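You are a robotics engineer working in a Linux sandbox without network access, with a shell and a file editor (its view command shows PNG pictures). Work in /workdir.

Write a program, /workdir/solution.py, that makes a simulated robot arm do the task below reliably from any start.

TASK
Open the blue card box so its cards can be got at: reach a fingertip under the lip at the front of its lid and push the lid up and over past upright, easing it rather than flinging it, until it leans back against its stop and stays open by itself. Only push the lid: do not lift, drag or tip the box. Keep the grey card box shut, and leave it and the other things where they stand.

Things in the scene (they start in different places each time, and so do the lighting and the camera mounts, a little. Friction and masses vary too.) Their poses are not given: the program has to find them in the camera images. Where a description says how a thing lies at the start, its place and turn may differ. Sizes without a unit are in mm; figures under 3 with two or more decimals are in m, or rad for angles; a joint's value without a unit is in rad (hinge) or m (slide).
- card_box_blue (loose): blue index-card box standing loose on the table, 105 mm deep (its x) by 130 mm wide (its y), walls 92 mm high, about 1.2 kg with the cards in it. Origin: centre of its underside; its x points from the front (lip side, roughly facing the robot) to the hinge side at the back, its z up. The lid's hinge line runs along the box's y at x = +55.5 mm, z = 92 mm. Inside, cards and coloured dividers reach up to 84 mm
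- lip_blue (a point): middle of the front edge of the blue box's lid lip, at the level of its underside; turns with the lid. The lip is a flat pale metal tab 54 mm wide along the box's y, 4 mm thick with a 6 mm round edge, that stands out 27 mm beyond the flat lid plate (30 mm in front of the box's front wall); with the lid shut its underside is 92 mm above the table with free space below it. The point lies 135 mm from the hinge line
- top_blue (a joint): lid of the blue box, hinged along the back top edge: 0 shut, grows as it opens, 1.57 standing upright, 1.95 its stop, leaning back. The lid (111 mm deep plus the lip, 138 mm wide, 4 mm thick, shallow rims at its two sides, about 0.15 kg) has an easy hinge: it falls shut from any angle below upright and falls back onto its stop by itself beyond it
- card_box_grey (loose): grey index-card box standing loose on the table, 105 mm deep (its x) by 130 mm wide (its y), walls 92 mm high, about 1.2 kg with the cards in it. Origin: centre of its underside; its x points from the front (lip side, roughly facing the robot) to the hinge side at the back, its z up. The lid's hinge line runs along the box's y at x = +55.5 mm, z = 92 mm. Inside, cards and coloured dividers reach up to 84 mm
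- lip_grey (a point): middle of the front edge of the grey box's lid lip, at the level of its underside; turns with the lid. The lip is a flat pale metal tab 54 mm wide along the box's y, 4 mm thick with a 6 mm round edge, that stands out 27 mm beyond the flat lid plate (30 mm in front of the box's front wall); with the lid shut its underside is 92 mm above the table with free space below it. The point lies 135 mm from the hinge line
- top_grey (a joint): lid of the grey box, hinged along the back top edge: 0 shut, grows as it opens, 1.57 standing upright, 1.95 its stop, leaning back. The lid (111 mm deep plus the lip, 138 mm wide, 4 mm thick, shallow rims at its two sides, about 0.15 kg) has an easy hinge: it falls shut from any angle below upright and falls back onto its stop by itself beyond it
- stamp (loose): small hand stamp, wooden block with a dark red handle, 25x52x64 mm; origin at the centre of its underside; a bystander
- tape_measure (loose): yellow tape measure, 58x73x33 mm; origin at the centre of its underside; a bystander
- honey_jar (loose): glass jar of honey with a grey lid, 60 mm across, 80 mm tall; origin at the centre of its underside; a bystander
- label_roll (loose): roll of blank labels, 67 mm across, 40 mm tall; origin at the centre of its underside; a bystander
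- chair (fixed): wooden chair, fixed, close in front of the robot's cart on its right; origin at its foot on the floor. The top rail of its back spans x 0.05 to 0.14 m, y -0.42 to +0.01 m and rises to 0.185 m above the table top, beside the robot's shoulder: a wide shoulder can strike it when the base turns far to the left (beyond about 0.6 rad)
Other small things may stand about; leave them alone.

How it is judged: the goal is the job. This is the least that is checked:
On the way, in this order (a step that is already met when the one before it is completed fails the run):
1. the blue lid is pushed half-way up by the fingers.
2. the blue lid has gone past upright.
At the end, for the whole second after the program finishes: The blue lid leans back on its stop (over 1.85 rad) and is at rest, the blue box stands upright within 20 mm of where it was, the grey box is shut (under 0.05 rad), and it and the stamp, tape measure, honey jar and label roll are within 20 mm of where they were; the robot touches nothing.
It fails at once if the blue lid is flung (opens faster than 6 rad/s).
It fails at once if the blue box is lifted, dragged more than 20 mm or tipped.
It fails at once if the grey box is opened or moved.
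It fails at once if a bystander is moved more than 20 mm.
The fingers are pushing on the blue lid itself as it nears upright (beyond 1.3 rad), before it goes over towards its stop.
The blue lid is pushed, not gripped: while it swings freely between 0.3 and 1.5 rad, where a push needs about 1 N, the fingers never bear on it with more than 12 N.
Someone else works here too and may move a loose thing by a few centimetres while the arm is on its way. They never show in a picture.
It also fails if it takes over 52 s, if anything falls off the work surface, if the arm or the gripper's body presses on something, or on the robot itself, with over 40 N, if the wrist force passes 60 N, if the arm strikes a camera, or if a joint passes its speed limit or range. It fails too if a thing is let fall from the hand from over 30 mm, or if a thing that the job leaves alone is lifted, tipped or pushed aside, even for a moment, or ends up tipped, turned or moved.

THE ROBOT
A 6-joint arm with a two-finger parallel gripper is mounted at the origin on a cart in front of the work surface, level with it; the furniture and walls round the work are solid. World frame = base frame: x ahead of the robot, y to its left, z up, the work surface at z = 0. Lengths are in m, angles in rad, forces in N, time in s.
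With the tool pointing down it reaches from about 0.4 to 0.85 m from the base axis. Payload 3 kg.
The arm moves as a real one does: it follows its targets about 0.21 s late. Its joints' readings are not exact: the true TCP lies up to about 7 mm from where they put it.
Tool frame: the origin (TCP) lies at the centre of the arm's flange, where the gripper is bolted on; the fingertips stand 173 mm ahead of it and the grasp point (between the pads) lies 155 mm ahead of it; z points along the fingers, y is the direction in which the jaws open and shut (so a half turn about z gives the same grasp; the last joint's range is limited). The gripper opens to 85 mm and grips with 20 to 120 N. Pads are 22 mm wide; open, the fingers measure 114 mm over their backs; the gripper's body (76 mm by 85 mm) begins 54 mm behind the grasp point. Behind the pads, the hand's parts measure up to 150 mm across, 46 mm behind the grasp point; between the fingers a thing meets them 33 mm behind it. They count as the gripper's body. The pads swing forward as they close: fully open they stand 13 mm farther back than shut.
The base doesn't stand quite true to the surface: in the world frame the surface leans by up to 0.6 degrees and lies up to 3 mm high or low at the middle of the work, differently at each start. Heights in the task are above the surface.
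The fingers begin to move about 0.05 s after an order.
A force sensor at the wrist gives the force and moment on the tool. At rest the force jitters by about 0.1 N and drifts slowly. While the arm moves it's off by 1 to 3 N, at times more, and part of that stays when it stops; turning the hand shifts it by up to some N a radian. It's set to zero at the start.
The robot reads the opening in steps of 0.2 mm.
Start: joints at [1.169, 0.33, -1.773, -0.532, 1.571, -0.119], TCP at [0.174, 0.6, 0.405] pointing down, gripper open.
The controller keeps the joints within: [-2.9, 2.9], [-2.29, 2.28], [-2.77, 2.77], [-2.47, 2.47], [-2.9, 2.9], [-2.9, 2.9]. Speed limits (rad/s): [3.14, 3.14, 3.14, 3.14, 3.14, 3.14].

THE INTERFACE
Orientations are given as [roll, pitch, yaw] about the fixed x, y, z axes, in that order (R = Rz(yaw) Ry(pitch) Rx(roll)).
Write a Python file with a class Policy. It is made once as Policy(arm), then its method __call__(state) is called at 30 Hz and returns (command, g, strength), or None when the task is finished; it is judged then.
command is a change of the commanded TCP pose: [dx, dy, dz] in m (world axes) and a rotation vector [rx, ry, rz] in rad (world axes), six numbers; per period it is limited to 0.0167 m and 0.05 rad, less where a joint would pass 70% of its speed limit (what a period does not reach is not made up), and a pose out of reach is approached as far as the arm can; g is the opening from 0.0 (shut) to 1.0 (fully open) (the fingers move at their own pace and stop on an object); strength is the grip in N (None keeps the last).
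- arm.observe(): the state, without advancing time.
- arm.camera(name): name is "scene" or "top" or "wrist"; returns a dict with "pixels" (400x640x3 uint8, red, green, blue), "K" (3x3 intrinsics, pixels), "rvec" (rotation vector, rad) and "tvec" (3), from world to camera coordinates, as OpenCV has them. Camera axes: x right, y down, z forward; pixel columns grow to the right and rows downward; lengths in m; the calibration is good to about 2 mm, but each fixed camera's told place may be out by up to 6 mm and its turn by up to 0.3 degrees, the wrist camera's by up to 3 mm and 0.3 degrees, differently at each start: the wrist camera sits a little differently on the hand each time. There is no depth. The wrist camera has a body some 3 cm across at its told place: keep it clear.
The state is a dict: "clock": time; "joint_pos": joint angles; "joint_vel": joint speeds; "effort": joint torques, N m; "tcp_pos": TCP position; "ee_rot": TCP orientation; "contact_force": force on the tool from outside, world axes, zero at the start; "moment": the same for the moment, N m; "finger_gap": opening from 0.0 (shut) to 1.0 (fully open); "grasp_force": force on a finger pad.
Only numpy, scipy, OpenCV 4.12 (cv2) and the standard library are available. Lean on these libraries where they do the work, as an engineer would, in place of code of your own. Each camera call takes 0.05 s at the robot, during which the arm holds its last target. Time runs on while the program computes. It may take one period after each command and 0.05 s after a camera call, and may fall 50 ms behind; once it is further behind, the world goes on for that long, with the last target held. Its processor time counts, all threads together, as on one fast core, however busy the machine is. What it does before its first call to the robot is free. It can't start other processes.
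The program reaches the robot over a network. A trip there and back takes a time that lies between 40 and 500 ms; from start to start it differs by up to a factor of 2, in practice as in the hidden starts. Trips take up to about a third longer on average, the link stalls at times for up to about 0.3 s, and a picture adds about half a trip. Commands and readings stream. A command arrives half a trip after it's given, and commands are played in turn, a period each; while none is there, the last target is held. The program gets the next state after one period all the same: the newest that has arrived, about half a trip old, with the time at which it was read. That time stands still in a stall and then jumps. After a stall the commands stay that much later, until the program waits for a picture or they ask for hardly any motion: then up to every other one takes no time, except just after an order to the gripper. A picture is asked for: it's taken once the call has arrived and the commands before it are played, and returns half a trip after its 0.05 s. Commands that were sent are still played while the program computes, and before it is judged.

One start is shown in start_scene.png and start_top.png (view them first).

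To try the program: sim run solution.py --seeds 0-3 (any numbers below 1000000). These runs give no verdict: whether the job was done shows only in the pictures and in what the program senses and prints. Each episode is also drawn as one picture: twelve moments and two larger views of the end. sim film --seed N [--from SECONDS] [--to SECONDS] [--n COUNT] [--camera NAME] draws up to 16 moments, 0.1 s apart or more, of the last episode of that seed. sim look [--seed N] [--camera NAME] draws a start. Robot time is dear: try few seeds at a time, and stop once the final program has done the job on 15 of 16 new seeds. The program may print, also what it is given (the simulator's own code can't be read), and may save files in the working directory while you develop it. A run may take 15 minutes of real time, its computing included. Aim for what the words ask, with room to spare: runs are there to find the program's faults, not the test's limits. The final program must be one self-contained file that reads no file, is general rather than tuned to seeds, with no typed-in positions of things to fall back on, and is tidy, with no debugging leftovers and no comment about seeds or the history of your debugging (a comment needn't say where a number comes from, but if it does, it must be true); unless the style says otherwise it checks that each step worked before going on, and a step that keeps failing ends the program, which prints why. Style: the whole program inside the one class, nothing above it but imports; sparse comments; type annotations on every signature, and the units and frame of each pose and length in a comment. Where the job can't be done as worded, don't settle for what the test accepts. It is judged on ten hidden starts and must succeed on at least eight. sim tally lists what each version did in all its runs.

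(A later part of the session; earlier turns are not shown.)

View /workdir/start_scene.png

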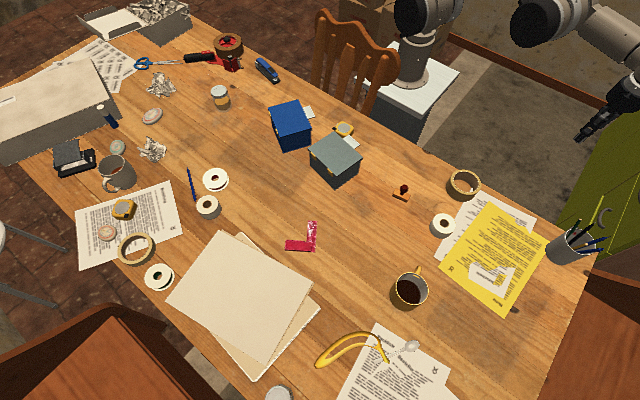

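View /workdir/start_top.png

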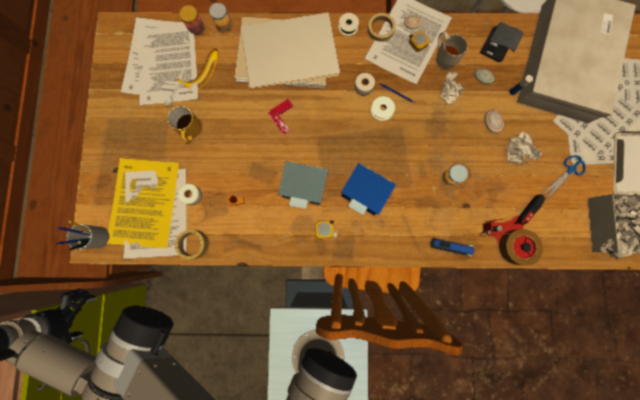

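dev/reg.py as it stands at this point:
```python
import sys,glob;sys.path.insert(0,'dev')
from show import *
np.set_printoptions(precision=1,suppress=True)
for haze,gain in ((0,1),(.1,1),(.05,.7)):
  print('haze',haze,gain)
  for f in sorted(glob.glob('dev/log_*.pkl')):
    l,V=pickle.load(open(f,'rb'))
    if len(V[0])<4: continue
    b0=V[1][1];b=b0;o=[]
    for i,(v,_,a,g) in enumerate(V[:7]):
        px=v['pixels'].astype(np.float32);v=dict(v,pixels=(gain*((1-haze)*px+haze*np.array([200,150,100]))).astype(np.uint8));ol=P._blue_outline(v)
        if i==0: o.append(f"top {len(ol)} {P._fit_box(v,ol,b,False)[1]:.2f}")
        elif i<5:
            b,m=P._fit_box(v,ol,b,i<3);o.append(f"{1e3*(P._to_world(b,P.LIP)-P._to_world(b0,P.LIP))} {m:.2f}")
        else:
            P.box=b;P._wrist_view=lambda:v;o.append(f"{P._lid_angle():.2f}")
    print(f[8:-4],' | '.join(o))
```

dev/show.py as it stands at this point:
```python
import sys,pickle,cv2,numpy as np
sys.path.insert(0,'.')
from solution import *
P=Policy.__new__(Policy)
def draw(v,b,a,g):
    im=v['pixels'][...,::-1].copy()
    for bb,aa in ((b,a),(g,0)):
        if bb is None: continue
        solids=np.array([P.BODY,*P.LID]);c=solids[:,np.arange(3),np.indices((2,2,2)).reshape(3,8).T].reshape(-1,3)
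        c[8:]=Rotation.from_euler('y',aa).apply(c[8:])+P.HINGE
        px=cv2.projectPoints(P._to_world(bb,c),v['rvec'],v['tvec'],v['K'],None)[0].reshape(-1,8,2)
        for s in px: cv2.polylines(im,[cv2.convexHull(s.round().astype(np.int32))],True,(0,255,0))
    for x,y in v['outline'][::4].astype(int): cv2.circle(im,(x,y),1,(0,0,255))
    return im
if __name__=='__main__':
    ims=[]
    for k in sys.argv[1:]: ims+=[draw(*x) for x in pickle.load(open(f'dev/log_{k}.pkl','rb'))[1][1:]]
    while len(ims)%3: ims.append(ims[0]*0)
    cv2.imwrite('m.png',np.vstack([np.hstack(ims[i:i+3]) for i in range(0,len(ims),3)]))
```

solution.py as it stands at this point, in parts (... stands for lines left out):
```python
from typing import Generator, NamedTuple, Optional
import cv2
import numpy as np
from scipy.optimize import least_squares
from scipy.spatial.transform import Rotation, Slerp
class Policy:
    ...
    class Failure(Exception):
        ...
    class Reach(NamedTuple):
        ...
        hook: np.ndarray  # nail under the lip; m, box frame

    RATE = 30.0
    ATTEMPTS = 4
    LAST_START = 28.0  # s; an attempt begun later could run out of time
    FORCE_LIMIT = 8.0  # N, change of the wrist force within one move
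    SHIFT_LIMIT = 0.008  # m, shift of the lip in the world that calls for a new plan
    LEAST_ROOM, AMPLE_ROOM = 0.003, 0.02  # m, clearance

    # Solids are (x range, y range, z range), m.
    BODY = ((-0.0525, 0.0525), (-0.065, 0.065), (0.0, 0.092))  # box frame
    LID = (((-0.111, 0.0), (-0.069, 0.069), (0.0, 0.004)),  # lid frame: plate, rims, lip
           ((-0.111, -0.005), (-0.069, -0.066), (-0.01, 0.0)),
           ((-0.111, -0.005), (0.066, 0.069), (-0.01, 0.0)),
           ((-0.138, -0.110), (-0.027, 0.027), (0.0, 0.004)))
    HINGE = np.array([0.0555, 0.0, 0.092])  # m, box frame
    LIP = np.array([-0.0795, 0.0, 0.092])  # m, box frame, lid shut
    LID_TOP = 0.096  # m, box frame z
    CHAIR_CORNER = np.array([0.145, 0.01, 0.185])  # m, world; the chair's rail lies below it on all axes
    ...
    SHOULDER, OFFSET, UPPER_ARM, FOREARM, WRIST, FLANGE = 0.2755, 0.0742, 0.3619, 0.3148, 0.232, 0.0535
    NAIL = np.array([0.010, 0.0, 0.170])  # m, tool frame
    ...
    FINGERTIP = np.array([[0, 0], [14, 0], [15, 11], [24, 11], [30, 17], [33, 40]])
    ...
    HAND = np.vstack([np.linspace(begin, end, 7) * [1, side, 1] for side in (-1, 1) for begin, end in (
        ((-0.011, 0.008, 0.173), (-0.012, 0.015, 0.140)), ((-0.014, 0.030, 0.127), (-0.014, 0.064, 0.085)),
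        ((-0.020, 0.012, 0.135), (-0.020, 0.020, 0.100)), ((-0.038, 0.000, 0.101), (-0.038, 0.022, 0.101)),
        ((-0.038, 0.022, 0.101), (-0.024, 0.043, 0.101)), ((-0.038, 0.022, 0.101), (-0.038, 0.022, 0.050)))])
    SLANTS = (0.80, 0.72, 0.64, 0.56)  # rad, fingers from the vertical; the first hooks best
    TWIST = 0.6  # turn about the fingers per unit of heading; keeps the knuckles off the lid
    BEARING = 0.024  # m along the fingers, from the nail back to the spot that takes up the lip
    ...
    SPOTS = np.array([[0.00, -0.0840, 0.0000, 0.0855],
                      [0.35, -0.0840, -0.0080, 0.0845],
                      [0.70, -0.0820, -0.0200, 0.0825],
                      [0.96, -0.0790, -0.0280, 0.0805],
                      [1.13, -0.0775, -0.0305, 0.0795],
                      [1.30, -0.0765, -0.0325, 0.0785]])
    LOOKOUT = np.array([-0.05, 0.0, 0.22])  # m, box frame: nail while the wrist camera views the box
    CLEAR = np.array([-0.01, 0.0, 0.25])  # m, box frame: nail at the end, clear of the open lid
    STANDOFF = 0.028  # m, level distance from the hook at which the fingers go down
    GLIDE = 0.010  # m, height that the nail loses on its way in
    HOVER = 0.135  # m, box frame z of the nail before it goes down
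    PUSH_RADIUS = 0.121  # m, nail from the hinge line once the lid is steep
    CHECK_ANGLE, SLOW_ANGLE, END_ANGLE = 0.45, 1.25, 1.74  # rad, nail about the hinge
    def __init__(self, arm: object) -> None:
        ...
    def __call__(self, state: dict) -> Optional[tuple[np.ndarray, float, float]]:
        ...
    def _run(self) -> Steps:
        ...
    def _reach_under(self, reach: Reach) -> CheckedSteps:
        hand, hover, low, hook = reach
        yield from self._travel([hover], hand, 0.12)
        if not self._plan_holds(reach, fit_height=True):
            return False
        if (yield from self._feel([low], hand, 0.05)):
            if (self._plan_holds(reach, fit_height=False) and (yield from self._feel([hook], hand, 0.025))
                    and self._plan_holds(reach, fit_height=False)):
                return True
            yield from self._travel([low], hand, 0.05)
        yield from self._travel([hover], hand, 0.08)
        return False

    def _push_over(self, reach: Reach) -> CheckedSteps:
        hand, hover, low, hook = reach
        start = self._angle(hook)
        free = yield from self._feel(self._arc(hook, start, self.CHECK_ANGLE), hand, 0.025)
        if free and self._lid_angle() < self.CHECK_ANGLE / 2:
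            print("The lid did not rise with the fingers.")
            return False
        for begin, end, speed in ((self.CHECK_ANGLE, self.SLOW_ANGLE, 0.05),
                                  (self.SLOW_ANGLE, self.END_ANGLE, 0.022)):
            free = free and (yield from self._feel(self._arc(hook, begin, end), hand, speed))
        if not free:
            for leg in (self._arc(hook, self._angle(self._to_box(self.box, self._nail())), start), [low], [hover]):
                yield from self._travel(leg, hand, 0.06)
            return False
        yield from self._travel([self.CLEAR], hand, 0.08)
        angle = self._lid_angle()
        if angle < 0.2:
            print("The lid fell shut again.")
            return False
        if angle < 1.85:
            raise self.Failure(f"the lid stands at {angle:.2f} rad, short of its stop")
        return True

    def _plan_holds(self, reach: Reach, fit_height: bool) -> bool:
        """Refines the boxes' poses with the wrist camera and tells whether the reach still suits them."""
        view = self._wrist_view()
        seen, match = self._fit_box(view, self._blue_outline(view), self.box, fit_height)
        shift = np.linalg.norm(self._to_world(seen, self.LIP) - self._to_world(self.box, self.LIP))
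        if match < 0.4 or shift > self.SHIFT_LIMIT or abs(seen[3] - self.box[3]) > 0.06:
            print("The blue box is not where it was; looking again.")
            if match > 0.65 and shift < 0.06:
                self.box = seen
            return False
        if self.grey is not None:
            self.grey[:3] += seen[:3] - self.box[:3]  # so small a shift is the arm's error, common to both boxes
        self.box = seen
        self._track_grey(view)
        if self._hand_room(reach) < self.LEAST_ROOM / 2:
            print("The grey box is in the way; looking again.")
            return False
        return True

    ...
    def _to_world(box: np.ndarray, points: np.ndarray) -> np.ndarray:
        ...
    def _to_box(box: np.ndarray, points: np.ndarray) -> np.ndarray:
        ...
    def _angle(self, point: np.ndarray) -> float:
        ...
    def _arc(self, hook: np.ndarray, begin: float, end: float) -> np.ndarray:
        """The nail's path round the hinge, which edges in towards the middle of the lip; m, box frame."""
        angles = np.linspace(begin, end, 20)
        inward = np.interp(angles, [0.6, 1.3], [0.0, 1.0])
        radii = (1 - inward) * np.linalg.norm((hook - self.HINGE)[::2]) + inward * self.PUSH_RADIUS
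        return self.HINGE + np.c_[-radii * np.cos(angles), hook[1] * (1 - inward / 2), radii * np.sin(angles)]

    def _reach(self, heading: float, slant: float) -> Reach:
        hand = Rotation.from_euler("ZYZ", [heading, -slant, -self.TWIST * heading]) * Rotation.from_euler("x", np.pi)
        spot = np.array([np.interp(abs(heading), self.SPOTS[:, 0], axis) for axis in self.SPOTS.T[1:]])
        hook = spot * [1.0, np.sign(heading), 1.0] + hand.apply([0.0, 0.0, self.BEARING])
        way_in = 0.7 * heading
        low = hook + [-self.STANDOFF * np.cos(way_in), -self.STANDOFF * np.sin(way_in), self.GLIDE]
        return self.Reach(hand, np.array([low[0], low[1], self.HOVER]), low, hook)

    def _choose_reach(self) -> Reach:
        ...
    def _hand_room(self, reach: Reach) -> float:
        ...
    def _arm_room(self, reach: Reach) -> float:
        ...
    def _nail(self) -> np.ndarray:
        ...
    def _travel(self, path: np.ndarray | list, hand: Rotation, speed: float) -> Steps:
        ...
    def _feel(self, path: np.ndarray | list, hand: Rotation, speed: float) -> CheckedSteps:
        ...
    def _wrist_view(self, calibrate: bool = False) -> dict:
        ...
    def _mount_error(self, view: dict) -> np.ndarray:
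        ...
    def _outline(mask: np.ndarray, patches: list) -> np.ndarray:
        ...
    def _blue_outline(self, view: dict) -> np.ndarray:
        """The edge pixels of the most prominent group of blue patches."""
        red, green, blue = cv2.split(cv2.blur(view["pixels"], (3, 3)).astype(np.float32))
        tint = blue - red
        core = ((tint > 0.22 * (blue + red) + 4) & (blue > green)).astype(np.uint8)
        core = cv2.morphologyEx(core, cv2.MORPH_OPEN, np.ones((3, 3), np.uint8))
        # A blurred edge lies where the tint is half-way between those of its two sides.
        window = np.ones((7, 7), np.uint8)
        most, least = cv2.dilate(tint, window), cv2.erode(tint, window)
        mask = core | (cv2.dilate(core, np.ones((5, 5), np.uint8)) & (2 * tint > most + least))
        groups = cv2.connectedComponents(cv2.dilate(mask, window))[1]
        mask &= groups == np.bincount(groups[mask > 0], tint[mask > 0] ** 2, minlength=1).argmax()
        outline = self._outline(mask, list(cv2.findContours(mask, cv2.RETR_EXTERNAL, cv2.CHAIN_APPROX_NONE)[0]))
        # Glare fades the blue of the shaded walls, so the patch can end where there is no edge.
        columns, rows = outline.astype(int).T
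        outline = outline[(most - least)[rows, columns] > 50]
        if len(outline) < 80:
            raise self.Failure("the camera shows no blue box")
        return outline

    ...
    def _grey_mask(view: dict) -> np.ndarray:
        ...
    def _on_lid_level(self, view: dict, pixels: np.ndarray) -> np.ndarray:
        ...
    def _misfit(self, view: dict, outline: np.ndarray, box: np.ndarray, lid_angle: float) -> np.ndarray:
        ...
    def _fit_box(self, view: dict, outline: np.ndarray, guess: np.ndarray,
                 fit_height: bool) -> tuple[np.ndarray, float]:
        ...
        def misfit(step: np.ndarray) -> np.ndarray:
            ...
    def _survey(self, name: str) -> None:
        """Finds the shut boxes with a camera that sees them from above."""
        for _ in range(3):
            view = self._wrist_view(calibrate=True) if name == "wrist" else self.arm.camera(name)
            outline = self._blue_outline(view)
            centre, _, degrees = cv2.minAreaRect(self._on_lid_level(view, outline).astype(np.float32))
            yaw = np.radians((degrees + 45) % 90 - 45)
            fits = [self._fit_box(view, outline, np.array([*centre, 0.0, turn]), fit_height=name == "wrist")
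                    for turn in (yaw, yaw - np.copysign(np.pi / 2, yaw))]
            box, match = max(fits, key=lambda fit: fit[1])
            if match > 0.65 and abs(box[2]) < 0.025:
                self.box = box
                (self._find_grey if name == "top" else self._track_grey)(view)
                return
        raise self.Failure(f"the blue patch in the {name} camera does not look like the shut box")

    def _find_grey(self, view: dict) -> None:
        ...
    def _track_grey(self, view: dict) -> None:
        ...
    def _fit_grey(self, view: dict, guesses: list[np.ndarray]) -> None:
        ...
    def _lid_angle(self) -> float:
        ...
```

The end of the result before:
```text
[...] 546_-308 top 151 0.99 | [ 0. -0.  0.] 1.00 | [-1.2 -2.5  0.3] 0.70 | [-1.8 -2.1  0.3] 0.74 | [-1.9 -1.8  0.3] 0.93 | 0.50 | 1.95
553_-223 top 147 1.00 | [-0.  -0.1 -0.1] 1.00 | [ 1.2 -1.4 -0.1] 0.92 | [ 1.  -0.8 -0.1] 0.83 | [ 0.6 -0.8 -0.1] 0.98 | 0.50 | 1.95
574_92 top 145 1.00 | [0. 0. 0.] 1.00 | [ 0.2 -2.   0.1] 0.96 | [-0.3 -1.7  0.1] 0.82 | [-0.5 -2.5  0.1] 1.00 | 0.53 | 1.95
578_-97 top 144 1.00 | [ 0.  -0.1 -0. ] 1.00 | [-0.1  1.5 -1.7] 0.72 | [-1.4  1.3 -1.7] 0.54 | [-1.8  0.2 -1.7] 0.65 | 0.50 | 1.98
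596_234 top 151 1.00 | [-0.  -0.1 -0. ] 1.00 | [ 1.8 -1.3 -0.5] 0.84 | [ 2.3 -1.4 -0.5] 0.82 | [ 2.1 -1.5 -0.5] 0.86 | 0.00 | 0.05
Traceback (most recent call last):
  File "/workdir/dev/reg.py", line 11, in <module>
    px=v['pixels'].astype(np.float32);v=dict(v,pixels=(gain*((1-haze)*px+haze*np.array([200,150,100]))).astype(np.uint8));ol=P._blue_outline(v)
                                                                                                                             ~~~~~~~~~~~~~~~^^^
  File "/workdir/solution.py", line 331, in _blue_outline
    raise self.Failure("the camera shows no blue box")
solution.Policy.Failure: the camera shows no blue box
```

```bash
cd /workdir; sed -i 's/(tint > 0.22 \* (blue + red) + 4)/(tint > np.maximum(0.24 * (blue + red) - 5, 8))/' solution.py; grep -n "core = " solution.py; python3 dev/reg.py
```

```text
318:        core = ((tint > np.maximum(0.24 * (blue + red) - 5, 8)) & (blue > green)).astype(np.uint8)
319:        core = cv2.morphologyEx(core, cv2.MORPH_OPEN, np.ones((3, 3), np.uint8))
haze 0 1
499_165 top 145 1.00 | [-0. -0.  0.] 1.00 | [ 2.1 -3.8 -0.5] 0.95 | [ 1.7 -3.4 -0.5] 0.87 | [ 0.9 -3.2 -0.5] 0.94 | 0.50 | 1.95
503_143 top 150 1.00 | [ 0.  0. -0.] 1.00 | [-0.2  1.  -2.3] 0.96 | [-0.3  0.3 -2.3] 0.90 | [-0.4  0.6 -2.3] 0.99 | 0.48 | 1.95
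516_-113 top 147 1.00 | [-0. -0. -0.] 1.00 | [ 0.5 -1.3 -0.3] 0.90 | [ 0.  -1.5 -0.3] 0.86 | [-0.2 -1.6 -0.3] 0.96 | 0.00 | 0.03
546_-308 top 153 0.99 | [-0.  0.  0.] 1.00 | [-1.  -2.3  0.2] 0.95 | [-0.8 -2.9  0.2] 0.84 | [-1.8 -1.9  0.2] 0.96 | 0.50 | 1.95
553_-223 top 148 1.00 | [ 0. -0. -0.] 1.00 | [ 1.1 -1.5  0. ] 0.95 | [ 1.1 -1.2  0. ] 0.90 | [ 0.5 -0.9  0. ] 0.98 | 0.50 | 1.95
574_92 top 146 1.00 | [-0.  0.  0.] 1.00 | [ 0.1 -2.1  0.3] 0.97 | [-0.2 -2.   0.3] 0.93 | [-0.5 -2.5  0.3] 1.00 | 0.53 | 1.95
578_-97 top 144 1.00 | [-0.  0.  0.] 1.00 | [-0.3  2.4 -1. ] 0.96 | [-0.5  2.  -1. ] 0.84 | [-1.5  2.  -1. ] 0.88 | 0.50 | 1.95
596_234 top 152 1.00 | [-0. -0.  0.] 1.00 | [ 1.7 -0.9 -0.4] 0.97 | [ 2.1 -1.1 -0.4] 0.96 | [ 1.9 -1.3 -0.4] 0.96 | 0.00 | 0.03
609_-113 top 148 1.00 | [-0. -0.  0.] 1.00 | [ 0.1 -2.4 -0.3] 0.93 | [-0.6 -2.1 -0.3] 0.86 | [-0.8 -2.3 -0.3] 0.90 | 0.50 | 1.98
620_-214 top 149 0.99 | [-0.  0.  0.] 1.00 | [0.1 0.  2. ] 0.98 | [-0.6  0.1  2. ] 0.93 | [-0.7  0.3  2. ] 0.95 | 0.53 | 1.95
haze 0.1 1
499_165 top 143 1.00 | [ 0. -0. -0.] 1.00 | [ 2.1 -3.7 -0.5] 0.95 | [ 1.7 -3.4 -0.5] 0.88 | [ 0.9 -3.2 -0.5] 0.94 | 0.50 | 1.95
503_143 top 148 1.00 | [-0.1  0.1  0.2] 1.00 | [-0.1  1.  -2.4] 0.96 | [-0.1  0.3 -2.4] 0.91 | [-0.3  0.6 -2.4] 1.00 | 0.48 | 1.95
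516_-113 top 145 1.00 | [ 0.   0.  -0.1] 1.00 | [ 0.8 -0.9 -0.8] 0.73 | [ 0.2 -0.9 -0.8] 0.63 | [-0.2 -1.  -0.8] 0.67 | 0.00 | 0.03
546_-308 top 151 0.99 | [ 0. -0.  0.] 1.00 | [-1.  -2.3  0.1] 0.94 | [-0.8 -2.8  0.1] 0.84 | [-1.8 -1.9  0.1] 0.96 | 0.50 | 1.95
553_-223 top 147 1.00 | [-0.  -0.1 -0. ] 1.00 | [ 1.2 -1.5 -0.1] 0.95 | [ 1.2 -1.2 -0.1] 0.90 | [ 0.6 -0.8 -0.1] 0.98 | 0.50 | 1.95
574_92 top 145 1.00 | [-0.  0.  0.] 1.00 | [ 0.2 -2.   0.2] 0.97 | [-0.1 -2.   0.2] 0.93 | [-0.5 -2.5  0.2] 1.00 | 0.53 | 1.95
578_-97 top 144 1.00 | [ 0.  -0.1 -0. ] 1.00 | [-0.3  2.4 -0.9] 0.95 | [-0.8  2.  -0.9] 0.90 | [-1.1  2.2 -0.9] 0.90 | 0.50 | 1.95
596_234 top 151 1.00 | [-0.  -0.1 -0. ] 1.00 | [ 1.9 -1.1 -0.6] 0.89 | [ 2.4 -1.3 -0.6] 0.92 | [ 2.1 -1.4 -0.6] 0.94 | 0.00 | 0.05
609_-113 top 145 1.00 | [-0. -0. -0.] 1.00 | [ 0.5 -1.6 -1.1] 0.70 | [-0.5 -0.7 -1.1] 0.84 | [-1.  -0.4 -1.1] 0.69 | 0.48 | 1.95
620_-214 top 148 0.98 | [-0.1 -0.   0.3] 1.00 | [ 0.1 -0.   1.9] 0.97 | [-0.4  0.1  1.9] 0.94 | [-0.6  0.3  1.9] 0.96 | 0.53 | 1.95
haze 0.05 0.7
499_165 top 143 1.00 | [ 0. -0. -0.] 1.00 | [ 2.1 -3.8 -0.4] 0.95 | [ 1.8 -3.5 -0.4] 0.87 | [ 0.9 -3.2 -0.4] 0.94 | 0.50 | 1.95
503_143 top 149 1.00 | [ 0.   0.1 -0.1] 1.00 | [-0.2  1.  -2.2] 0.96 | [-0.3  0.3 -2.2] 0.91 | [-0.4  0.5 -2.2] 0.99 | 0.50 | 1.95
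516_-113 top 146 1.00 | [ 0.1  0.  -0.2] 1.00 | [ 0.6 -1.3 -0.5] 0.88 | [ 0.  -1.5 -0.5] 0.81 | [-0.3 -1.7 -0.5] 0.92 | 0.00 | 0.03
546_-308 top 151 0.99 | [-0. -0. -0.] 1.00 | [-1.  -2.3  0.2] 0.94 | [-0.8 -2.9  0.2] 0.84 | [-1.8 -1.9  0.2] 0.96 | 0.50 | 1.95
553_-223 top 148 1.00 | [-0.  -0.1  0. ] 1.00 | [ 1.1 -1.5 -0. ] 0.95 | [ 1.1 -1.2 -0. ] 0.90 | [ 0.5 -0.9 -0. ] 0.98 | 0.50 | 1.95
574_92 top 135 1.00 | [-0.  0. -0.] 1.00 | [ 0.1 -2.1  0.2] 0.97 | [-0.2 -2.   0.2] 0.93 | [-0.5 -2.5  0.2] 1.00 | 0.53 | 1.95
578_-97 top 144 1.00 | [ 0. -0. -0.] 1.00 | [-0.4  2.4 -0.9] 0.95 | [-0.6  2.1 -0.9] 0.88 | [-1.4  2.  -0.9] 0.89 | 0.50 | 1.95
596_234 top 151 1.00 | [-0. -0.  0.] 1.00 | [ 1.8 -1.  -0.5] 0.97 | [ 2.2 -1.1 -0.5] 0.96 | [ 1.9 -1.3 -0.5] 0.96 | 0.00 | 0.03
609_-113 top 148 1.00 | [-0.  0. -0.] 1.00 | [ 0.1 -2.2 -0.4] 0.92 | [-0.7 -1.8 -0.4] 0.85 | [-0.9 -1.9 -0.4] 0.90 | 0.50 | 1.98
620_-214 top 149 0.99 | [-0.  -0.   0.1] 1.00 | [ 0. -0.  2.] 0.98 | [-0.6  0.1  2. ] 0.93 | [-0.7  0.3  2. ] 0.96 | 0.53 | 1.95
```

```bash
cd /workdir; cat solution.py dev/wrap.py > dev/t.py
(cat dev/t.py; cat <<'E'
B2=Policy
class Policy(B2):
    n=0
    def _reach_under(s,r):
        s.n+=1
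        if s.n==1: s.box=s.box+[.025,-.02,0,0]
        return (yield from B2._reach_under(s,r))
E
) > dev/moved.py; sim run dev/moved.py --seeds 66
python3 - <<'E'
import sys,glob;sys.path.insert(0,'dev')
from show import *
g=np.random.default_rng(1);n=miss=conv=0
for f in sorted(glob.glob('dev/log_*.pkl')):
    l,V=pickle.load(open(f,'rb'))
    if len(V)!=7 or len(V[0])<4: continue
    for i in (2,3,4):
        v,b=V[i][:2];ol=P._blue_outline(v)
        for _ in range(12):
            a=g.uniform(0,6.3);r=g.uniform(.02,.05);b1=b+[r*np.cos(a),r*np.sin(a),0,g.uniform(-.1,.1)]
            s,m=P._fit_box(v,ol,b1,i==2);sh=np.linalg.norm(P._to_world(s,P.LIP)-P._to_world(b1,P.LIP));n+=1
            conv+=np.linalg.norm((s-b)[:3])<.003
            if not(m<.4 or sh>.008 or abs(s[3]-b1[3])>.06): miss+=1;print(f,i,m,sh)
print(n,'missed',miss,'converged',conv)
E
```

```text
seed 66: ran (26.32 s, 0.3 s of it while the program computed)
  peaks (forces smoothed over 0.04 s; joint_speed as a share of its limit): {'wrist_N': 1.62, 'joint_speed': 0.25}
  printed:
    0.0 top [ 0.5164 -0.1133  0.     -0.1977] grey [ 0.6487  0.0672  0.     -0.5306] [1.0, 0.65, 1.0, 0.65]
    3.7 wrist [ 0.5227 -0.1143  0.     -0.2063] grey [ 0.6487  0.0672  0.     -0.5306] [1.0, 0.59, 0.66]
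    heading 1.20 slant 0.80 room 0.200 0.026
    The blue box is not where it was; looking again.
    6.4 chk [ 0.523  -0.1156 -0.0005 -0.2063] grey [ 0.6487  0.0672  0.     -0.5306] [0.97]
    8.9 wrist [ 0.5234 -0.1137 -0.0002 -0.2062] grey [ 0.6554  0.07   -0.0002 -0.5403] [1.0, 0.6, 0.71]
    heading 1.20 slant 0.80 room 0.206 0.026
    11.5 chk [ 0.5233 -0.1151  0.0002 -0.2106] grey [ 0.6552  0.0686  0.0002 -0.5403] [0.92, 0.5]
    dF 2.3; 13.2 chk [ 0.5229 -0.1153  0.0002 -0.2087] grey [ 0.6549  0.0685  0.0002 -0.5403] [0.85]
    dF 1.9; 14.7 chk [ 0.5226 -0.1152  0.0002 -0.2056] grey [ 0.6545  0.0685  0.0002 -0.5403] [0.95]
    dF 1.8; lid 0.50; dF 2.8; dF 1.9; lid 1.95; The blue box is open.
    qmin [-2.57 -1.36] 516_-113
seed 66 drawn, picture: /workdir/pics/film_15_66.png
1 run
dev/log_499_165.pkl 4 0.4482758620689655 0.007527592715030932
dev/log_546_-308.pkl 4 0.4823008849557522 0.005305063581875754
dev/log_574_92.pkl 3 0.5538461538461539 0.006975135485036265
dev/log_574_92.pkl 3 0.5538461538461539 0.003998404642355617
dev/log_574_92.pkl 3 0.5538461538461539 0.006450506997386479
dev/log_620_-214.pkl 4 0.5421686746987951 0.006810717899401297
dev/log_620_-214.pkl 4 0.5421686746987951 0.006425895551412903
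288 missed 7 converged 262
```

```bash
cd /workdir; python3 - <<'E'
s=open('/workdir/solution.py').read()
def rep(a,b):
    global s
    assert a in s,a
    s=s.replace(a,b)
rep("match < 0.4 or","match < self.LEAST_MATCH or")
rep("match > 0.65 and","match > self.LEAST_MATCH and")
rep("    LEAST_ROOM, AMPLE","    LEAST_MATCH = 0.65  # share of the blue outline that a pose must explain\n    LEAST_ROOM, AMPLE")
rep('''    def _reach(self, heading: float, slant: float) -> Reach:
''','''    def _reach(self, heading: float, slant: float) -> Reach:
        """The way under the lip (m, box frame) for fingers that slant towards a heading."""
''')
rep('''        """Finds the shut boxes with a camera''','''        """Finds the shut boxes' poses (m and rad, world) with a camera''')
rep('''        hand, hover, low, hook = reach
''','''        hand, hover, low, hook = reach  # m, box frame
''')
open('/workdir/solution.py','w').write(s)
E
sim run solution.py --seeds 100-107
```

```text
seed 100: ran (20.56 s, 0.12 s of it while the program computed)
  peaks (forces smoothed over 0.04 s; joint_speed as a share of its limit): {'wrist_N': 1.3, 'joint_speed': 0.42}
  printed:
    The blue box is open.
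seed 101: ran (21.09 s, 0.17 s of it while the program computed)
  peaks (forces smoothed over 0.04 s; joint_speed as a share of its limit): {'wrist_N': 2.63, 'joint_speed': 0.25}
  printed:
    The blue box is open.
seed 102: ran (19.87 s, 0.1 s of it while the program computed)
  peaks (forces smoothed over 0.04 s; joint_speed as a share of its limit): {'wrist_N': 1.43, 'joint_speed': 0.44}
  printed:
    The blue box is open.
seed 103: ran (20.92 s, 0.12 s of it while the program computed)
  peaks (forces smoothed over 0.04 s; joint_speed as a share of its limit): {'wrist_N': 2.0, 'joint_speed': 0.22}
  printed:
    The blue box is open.
seed 104: ran (21.19 s, 0.14 s of it while the program computed)
  peaks (forces smoothed over 0.04 s; joint_speed as a share of its limit): {'wrist_N': 1.3, 'joint_speed': 0.47}
  printed:
    The blue box is open.
seed 105: ran (20.17 s, 0.09 s of it while the program computed)
  peaks (forces smoothed over 0.04 s; joint_speed as a share of its limit): {'wrist_N': 1.18, 'joint_speed': 0.45}
  printed:
    The blue box is open.
seed 106: ran (20.86 s, 0.17 s of it while the program computed)
  peaks (forces smoothed over 0.04 s; joint_speed as a share of its limit): {'wrist_N': 1.26, 'joint_speed': 0.43}
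  printed:
    The blue box is open.
seed 107: ran (20.46 s, 0.09 s of it while the program computed)
  peaks (forces smoothed over 0.04 s; joint_speed as a share of its limit): {'wrist_N': 1.57, 'joint_speed': 0.36}
  printed:
    The blue box is open.
seed 100 drawn, picture: /workdir/pics/film_23_100.png
seed 101 drawn, picture: /workdir/pics/film_23_101.png
seed 102 drawn, picture: /workdir/pics/film_23_102.png
seed 103 drawn, picture: /workdir/pics/film_23_103.png
seed 104 drawn, picture: /workdir/pics/film_23_104.png
seed 105 drawn, picture: /workdir/pics/film_23_105.png
seed 106 drawn, picture: /workdir/pics/film_23_106.png
seed 107 drawn, picture: /workdir/pics/film_23_107.png
8 run
```

```bash
cd /workdir; sim run solution.py --seeds 108-115 | grep -v drawn
cat > dev/ends.py <<'E'
import cv2,glob,numpy as np
T=[];D=[]
for s in range(100,116):
    im=cv2.imread(glob.glob(f'pics/film_*_{s}.png')[0])
    t=cv2.resize(im[770:990,740:1060],(480,330));cv2.putText(t,str(s),(4,20),0,.7,(255,255,255),2);T.append(t)
    a,b=im[:225,:300],im[450:675,900:];d=cv2.absdiff(a,b).max(2)>25;o=a.copy();o[d]=(o[d]*.4+[150,0,150]).astype(np.uint8)
    t=cv2.resize(o[20:185,30:270],(480,330));cv2.putText(t,str(s),(4,20),0,.7,(255,255,255),2);D.append(t)
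for n,L in(('m.png',T),('m2.png',D)): cv2.imwrite(n,np.vstack([np.hstack(L[i:i+4]) for i in range(0,16,4)]))
E
python3 dev/ends.py
```

View /workdir/m.png

View /workdir/m2.png

```text
seed 108: ran (20.57 s, 0.1 s of it while the program computed)
  peaks (forces smoothed over 0.04 s; joint_speed as a share of its limit): {'wrist_N': 1.27, 'joint_speed': 0.41}
  printed:
    The blue box is open.
seed 109: ran (21.56 s, 0.11 s of it while the program computed)
  peaks (forces smoothed over 0.04 s; joint_speed as a share of its limit): {'wrist_N': 2.6, 'joint_speed': 0.24}
  printed:
    The blue box is open.
seed 110: ran (20.74 s, 0.09 s of it while the program computed)
  peaks (forces smoothed over 0.04 s; joint_speed as a share of its limit): {'wrist_N': 1.96, 'joint_speed': 0.25}
  printed:
    The blue box is open.
seed 111: ran (21.31 s, 0.12 s of it while the program computed)
  peaks (forces smoothed over 0.04 s; joint_speed as a share of its limit): {'wrist_N': 3.39, 'joint_speed': 0.26}
  printed:
    The blue box is open.
seed 112: ran (20.6 s, 0.11 s of it while the program computed)
  peaks (forces smoothed over 0.04 s; joint_speed as a share of its limit): {'wrist_N': 1.57, 'joint_speed': 0.44}
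  printed:
    The blue box is open.
seed 113: ran (20.42 s, 0.17 s of it while the program computed)
  peaks (forces smoothed over 0.04 s; joint_speed as a share of its limit): {'wrist_N': 1.25, 'joint_speed': 0.44}
  printed:
    The blue box is open.
seed 114: ran (21.22 s, 0.2 s of it while the program computed)
  peaks (forces smoothed over 0.04 s; joint_speed as a share of its limit): {'wrist_N': 1.96, 'joint_speed': 0.23}
  printed:
    The blue box is open.
seed 115: ran (21.22 s, 0.17 s of it while the program computed)
  peaks (forces smoothed over 0.04 s; joint_speed as a share of its limit): {'wrist_N': 1.79, 'joint_speed': 0.25}
  printed:
    The blue box is open.
8 run
```

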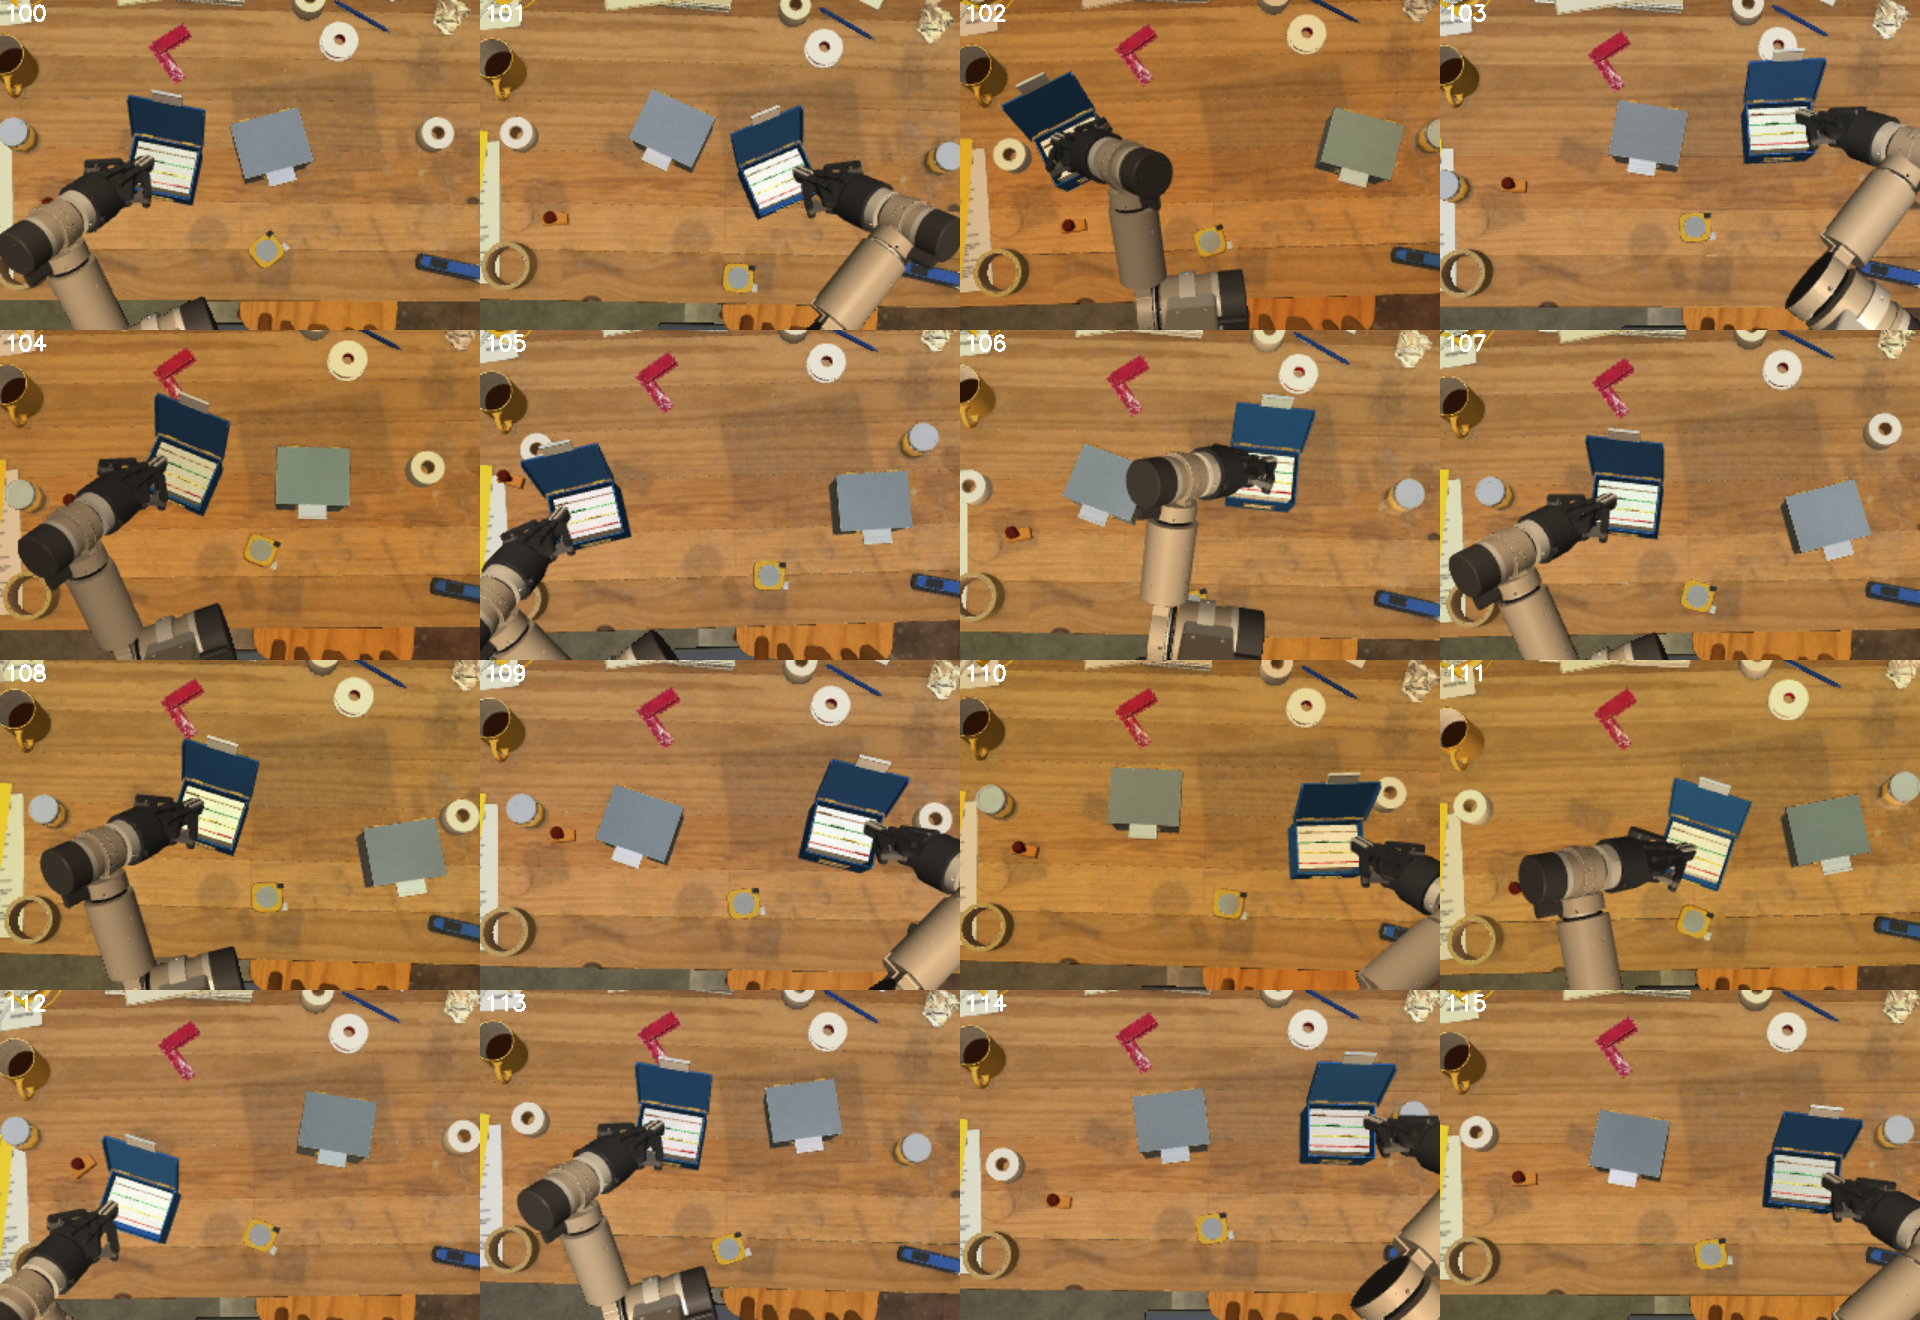

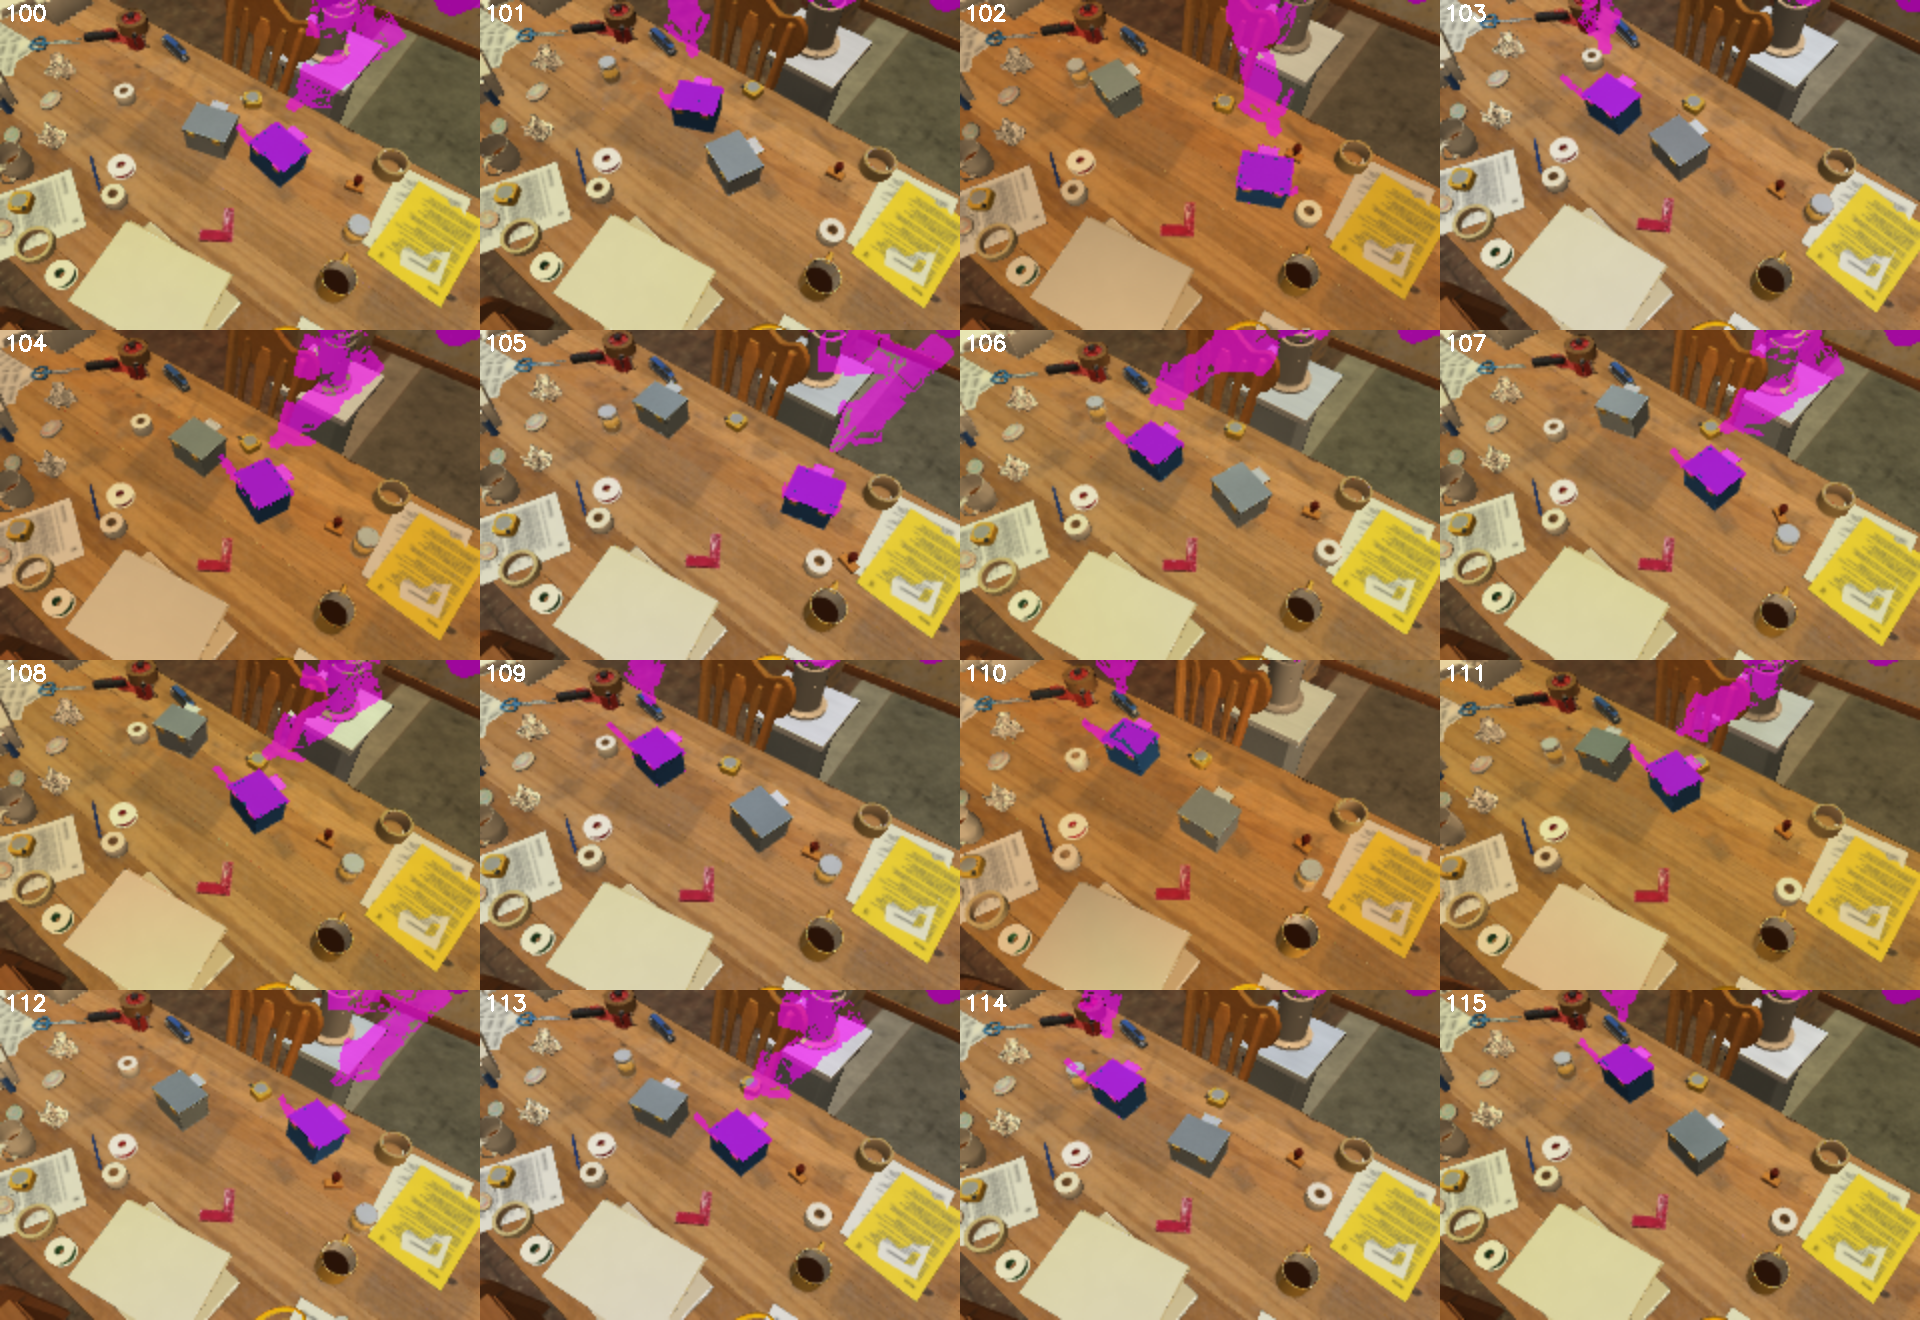

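```bash
cd /workdir; sim tally; grep -nE "seed|pickle|open\(|debug" solution.py; python3 - <<'E'
import ast
t=ast.parse(open('solution.py').read());print([type(n).__name__ for n in t.body])
print([f.name for f in ast.walk(t) if isinstance(f,ast.FunctionDef) and (f.returns is None or any(a.annotation is None and a.arg!='self' for a in f.args.args))])
E
```

```text
version 1, dev/p0.py: 1 runs, on seeds 0; peak wrist force 0 N, highest fall 0 mm, largest shift of a thing to be left alone 0 mm
version 2, dev/p1.py: 1 runs, on seeds 0; peak wrist force 0 N, highest fall 0 mm, largest shift of a thing to be left alone 0 mm
version 3, dev/t.py: 1 runs, on seeds 0; peak wrist force 0 N, highest fall 0 mm, largest shift of a thing to be left alone 0 mm
version 4, dev/t.py: 1 runs, on seeds 0; peak wrist force 1 N, highest fall 0 mm, largest shift of a thing to be left alone 0 mm
version 5, dev/t.py: 3 runs, on seeds 3,8-9; peak wrist force 3 N, highest fall 0 mm, largest shift of a thing to be left alone 0 mm
version 6, dev/steep.py: 2 runs, on seeds 5-6; peak wrist force 4 N, highest fall 0 mm, largest shift of a thing to be left alone 0 mm
version 7, dev/miss.py: 1 runs, on seeds 4; peak wrist force 1 N, highest fall 0 mm, largest shift of a thing to be left alone 0 mm
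version 8, dev/t.py: 4 runs, on seeds 32,44,66-67; peak wrist force 2 N, highest fall 0 mm, largest shift of a thing to be left alone 0 mm
version 9, dev/moved.py: 1 runs, on seeds 66; peak wrist force 2 N, highest fall 0 mm, largest shift of a thing to be left alone 0 mm
version 10, solution.py as it stands: 16 runs, on seeds 100-115; peak wrist force 3 N, highest fall 0 mm, largest shift of a thing to be left alone 0 mm
['ImportFrom', 'Import', 'Import', 'ImportFrom', 'ImportFrom', 'ClassDef']
[]
```

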